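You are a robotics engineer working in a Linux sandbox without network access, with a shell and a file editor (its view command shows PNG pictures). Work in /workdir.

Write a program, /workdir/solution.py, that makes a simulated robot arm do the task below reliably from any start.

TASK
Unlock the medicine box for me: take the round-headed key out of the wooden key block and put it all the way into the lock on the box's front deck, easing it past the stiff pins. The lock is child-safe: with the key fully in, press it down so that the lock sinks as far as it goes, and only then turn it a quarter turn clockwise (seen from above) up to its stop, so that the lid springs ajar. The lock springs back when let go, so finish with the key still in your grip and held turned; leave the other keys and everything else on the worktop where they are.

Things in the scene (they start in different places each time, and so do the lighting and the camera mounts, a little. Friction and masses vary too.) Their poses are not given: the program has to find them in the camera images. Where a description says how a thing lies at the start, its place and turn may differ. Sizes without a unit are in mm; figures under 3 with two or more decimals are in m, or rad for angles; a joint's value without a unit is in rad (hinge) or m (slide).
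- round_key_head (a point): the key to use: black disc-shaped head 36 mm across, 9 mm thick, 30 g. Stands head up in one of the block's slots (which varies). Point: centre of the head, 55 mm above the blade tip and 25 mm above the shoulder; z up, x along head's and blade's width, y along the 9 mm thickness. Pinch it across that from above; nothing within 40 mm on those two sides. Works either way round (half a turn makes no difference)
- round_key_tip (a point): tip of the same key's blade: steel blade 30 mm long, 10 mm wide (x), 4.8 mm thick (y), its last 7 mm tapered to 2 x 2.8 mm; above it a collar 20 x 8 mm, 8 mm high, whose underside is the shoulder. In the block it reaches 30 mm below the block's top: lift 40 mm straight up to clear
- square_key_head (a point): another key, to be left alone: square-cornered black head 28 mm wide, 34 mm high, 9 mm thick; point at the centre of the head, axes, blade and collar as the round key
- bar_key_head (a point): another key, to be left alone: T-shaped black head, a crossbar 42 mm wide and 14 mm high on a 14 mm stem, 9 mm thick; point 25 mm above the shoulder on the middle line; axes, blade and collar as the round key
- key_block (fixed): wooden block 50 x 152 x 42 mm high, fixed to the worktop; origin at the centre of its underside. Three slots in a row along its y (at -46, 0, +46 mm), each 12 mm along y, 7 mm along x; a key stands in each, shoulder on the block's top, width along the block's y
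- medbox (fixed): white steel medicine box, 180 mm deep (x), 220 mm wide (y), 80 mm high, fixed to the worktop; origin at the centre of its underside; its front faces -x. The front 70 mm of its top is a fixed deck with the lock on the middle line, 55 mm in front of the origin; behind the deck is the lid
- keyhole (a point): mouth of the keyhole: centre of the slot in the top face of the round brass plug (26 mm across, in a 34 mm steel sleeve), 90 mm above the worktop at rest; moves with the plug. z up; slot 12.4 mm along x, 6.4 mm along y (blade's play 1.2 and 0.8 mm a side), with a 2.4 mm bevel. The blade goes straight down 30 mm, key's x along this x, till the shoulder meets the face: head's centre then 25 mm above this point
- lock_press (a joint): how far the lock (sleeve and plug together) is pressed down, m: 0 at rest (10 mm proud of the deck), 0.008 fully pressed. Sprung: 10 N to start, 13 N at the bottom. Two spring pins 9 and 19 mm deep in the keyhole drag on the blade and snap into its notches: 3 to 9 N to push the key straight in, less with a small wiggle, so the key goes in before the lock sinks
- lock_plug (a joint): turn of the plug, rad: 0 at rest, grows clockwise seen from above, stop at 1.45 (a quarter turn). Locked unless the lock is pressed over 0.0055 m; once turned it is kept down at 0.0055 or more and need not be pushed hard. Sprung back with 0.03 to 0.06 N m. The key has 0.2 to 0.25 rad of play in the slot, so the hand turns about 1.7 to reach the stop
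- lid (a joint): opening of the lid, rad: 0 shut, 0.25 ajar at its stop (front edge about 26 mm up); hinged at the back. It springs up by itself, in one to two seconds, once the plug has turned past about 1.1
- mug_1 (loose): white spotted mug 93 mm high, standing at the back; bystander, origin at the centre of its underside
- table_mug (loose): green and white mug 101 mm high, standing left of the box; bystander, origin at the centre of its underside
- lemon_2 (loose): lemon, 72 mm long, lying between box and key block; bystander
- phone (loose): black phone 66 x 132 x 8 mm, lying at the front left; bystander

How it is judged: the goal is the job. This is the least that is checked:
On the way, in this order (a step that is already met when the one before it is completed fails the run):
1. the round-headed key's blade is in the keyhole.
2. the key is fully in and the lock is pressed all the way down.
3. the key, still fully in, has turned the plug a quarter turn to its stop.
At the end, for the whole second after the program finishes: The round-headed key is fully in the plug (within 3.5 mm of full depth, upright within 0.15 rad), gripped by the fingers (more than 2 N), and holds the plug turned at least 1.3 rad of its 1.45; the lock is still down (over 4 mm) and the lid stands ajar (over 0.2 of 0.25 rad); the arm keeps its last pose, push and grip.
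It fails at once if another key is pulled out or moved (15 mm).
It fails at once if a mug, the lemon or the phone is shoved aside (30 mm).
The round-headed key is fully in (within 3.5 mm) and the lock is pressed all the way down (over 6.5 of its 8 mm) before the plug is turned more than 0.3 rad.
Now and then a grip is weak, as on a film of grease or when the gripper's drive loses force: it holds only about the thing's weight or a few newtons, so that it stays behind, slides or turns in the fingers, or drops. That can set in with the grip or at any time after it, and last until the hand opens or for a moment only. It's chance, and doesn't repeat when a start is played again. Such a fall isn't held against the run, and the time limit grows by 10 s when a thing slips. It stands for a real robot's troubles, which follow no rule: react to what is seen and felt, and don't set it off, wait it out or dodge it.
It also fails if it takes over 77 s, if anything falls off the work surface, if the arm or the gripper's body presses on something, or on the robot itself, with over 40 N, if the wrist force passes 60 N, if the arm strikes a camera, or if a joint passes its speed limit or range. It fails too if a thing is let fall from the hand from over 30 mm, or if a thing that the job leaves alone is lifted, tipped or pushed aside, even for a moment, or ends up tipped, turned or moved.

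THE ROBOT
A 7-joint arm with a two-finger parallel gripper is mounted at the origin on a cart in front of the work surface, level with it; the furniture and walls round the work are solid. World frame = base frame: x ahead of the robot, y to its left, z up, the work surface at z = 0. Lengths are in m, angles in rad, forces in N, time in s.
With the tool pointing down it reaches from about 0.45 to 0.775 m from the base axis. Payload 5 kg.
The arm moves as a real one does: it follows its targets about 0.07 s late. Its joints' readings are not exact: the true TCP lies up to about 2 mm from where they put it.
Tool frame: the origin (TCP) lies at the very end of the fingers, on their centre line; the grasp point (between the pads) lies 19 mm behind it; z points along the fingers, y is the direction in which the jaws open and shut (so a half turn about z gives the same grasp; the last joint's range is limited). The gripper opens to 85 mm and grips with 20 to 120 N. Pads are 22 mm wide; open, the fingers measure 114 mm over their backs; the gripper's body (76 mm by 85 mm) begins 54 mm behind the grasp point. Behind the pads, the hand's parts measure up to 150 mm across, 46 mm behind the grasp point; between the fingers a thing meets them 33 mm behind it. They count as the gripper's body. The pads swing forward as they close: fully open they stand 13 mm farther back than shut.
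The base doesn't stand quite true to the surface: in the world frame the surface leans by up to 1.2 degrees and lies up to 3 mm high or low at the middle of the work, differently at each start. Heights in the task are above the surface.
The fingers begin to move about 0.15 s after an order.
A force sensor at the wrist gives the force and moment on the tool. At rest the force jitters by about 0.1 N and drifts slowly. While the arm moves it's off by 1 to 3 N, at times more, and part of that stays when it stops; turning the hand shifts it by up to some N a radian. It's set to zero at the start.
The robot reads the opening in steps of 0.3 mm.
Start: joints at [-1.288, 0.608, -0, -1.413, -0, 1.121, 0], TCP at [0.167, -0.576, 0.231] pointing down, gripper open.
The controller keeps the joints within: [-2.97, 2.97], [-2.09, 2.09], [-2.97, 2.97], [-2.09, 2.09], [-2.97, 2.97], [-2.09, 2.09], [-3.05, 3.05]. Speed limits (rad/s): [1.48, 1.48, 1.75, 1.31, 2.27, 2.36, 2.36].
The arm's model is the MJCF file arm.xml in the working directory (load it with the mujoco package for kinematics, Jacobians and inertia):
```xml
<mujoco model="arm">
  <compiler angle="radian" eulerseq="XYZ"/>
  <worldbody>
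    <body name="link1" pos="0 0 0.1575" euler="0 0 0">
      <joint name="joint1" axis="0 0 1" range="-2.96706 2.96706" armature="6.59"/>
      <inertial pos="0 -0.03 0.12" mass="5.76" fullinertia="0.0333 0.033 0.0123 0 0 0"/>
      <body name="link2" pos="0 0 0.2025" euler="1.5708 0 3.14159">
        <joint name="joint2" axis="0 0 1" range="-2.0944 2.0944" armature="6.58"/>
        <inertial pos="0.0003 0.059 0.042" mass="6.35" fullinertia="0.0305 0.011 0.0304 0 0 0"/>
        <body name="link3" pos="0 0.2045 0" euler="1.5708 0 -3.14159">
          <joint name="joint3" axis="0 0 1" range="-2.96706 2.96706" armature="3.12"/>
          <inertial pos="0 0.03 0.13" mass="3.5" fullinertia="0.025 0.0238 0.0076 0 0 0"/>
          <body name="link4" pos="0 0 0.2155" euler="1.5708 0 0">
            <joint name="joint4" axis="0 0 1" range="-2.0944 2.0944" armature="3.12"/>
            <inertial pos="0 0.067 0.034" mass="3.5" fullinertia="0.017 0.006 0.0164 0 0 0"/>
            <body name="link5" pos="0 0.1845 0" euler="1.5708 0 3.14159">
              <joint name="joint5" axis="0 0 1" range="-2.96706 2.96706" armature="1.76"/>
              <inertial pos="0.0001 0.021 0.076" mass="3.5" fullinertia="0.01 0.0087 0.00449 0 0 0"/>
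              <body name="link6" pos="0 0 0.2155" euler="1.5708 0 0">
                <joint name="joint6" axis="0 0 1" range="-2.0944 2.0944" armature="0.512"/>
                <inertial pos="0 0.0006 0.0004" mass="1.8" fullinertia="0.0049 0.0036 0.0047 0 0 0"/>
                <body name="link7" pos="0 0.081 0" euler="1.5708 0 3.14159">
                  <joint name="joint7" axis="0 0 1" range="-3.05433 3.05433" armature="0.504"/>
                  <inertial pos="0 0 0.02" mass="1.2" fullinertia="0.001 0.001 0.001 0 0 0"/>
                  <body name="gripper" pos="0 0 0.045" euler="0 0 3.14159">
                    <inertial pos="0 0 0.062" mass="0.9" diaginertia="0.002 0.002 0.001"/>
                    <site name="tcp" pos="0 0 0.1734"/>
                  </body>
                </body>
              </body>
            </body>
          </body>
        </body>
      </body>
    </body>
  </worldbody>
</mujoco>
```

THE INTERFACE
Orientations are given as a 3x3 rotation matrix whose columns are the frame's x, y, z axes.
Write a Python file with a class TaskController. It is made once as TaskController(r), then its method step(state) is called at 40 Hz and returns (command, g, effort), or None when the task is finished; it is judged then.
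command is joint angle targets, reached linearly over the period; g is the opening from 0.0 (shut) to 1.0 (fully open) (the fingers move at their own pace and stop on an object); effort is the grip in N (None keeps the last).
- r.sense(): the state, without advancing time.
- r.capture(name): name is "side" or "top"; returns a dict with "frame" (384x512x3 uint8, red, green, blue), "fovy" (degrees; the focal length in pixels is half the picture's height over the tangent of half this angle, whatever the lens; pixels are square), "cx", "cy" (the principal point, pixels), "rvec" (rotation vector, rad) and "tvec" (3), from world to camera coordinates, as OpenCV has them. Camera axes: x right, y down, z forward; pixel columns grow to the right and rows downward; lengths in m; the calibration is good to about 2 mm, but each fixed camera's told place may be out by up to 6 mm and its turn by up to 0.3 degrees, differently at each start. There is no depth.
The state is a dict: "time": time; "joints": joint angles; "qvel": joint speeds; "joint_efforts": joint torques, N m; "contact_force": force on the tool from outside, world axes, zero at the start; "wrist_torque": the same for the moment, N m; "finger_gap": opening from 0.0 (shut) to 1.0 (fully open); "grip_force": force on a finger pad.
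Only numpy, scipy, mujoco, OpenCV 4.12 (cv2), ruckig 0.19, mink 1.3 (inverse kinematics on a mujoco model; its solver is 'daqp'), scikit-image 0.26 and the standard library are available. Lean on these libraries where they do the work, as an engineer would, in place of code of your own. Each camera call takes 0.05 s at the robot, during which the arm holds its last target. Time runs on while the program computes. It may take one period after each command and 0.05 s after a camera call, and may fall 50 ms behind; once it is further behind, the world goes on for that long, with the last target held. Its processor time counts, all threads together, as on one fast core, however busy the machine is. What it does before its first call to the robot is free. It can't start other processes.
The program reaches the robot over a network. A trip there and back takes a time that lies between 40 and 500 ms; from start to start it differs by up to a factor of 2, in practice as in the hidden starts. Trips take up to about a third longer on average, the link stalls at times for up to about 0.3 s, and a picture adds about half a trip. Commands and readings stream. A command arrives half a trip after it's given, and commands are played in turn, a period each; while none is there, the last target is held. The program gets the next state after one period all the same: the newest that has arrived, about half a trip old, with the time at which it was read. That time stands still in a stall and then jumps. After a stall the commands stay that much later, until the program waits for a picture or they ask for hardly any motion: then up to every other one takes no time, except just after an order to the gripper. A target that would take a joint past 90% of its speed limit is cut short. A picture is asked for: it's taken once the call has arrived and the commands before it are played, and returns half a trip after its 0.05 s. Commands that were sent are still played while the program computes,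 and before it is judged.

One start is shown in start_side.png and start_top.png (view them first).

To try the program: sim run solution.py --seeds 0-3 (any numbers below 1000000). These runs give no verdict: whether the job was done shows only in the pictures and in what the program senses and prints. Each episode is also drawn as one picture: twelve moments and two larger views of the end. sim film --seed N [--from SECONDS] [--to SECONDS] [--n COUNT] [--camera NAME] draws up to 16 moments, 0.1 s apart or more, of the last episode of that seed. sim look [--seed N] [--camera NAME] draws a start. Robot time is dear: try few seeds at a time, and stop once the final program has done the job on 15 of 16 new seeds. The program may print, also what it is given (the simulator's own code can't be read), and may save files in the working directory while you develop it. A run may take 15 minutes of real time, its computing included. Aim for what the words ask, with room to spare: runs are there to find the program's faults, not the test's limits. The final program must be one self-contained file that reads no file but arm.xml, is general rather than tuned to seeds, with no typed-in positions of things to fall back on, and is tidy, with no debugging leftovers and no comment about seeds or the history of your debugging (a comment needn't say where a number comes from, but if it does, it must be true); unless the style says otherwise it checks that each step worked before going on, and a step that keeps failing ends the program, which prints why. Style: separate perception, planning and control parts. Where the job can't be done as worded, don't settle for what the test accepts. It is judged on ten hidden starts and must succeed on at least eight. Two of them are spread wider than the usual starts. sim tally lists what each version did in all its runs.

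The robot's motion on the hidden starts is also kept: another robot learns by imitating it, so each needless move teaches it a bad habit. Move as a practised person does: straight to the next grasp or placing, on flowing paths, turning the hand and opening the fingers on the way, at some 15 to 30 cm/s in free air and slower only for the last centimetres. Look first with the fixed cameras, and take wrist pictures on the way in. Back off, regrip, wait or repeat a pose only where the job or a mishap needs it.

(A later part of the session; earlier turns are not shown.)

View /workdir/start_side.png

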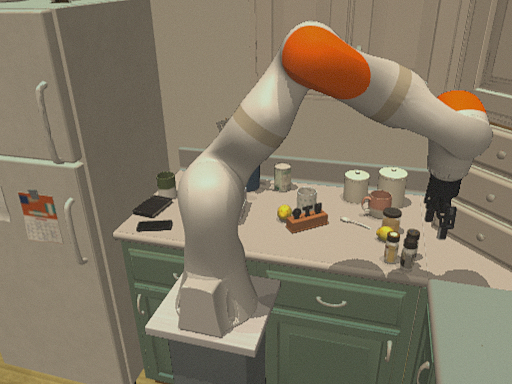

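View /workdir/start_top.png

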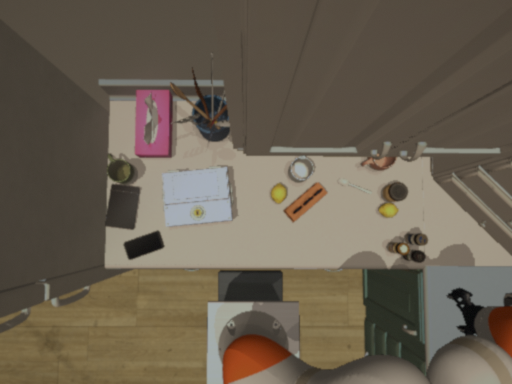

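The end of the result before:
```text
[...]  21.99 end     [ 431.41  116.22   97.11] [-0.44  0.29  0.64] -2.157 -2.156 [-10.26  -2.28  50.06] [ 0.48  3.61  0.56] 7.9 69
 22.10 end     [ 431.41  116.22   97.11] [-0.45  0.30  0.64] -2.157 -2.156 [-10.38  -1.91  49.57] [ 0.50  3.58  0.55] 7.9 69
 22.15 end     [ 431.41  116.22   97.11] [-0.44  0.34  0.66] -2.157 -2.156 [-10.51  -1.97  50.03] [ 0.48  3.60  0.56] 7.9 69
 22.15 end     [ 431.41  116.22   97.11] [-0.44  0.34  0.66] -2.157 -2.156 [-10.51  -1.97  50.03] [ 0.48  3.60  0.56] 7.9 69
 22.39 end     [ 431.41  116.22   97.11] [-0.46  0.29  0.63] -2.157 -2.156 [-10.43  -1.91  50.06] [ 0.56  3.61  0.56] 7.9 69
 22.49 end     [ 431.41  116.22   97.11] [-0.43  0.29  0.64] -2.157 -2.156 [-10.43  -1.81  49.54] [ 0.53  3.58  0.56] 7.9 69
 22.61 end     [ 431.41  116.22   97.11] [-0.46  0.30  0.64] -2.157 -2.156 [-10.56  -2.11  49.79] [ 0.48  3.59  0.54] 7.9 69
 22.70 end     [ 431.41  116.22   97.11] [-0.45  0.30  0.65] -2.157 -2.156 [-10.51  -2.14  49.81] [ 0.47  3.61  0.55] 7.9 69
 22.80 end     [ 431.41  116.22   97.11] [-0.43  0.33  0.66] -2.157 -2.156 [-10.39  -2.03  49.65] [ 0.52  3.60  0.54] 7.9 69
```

View /workdir/pics/film_21_0.png

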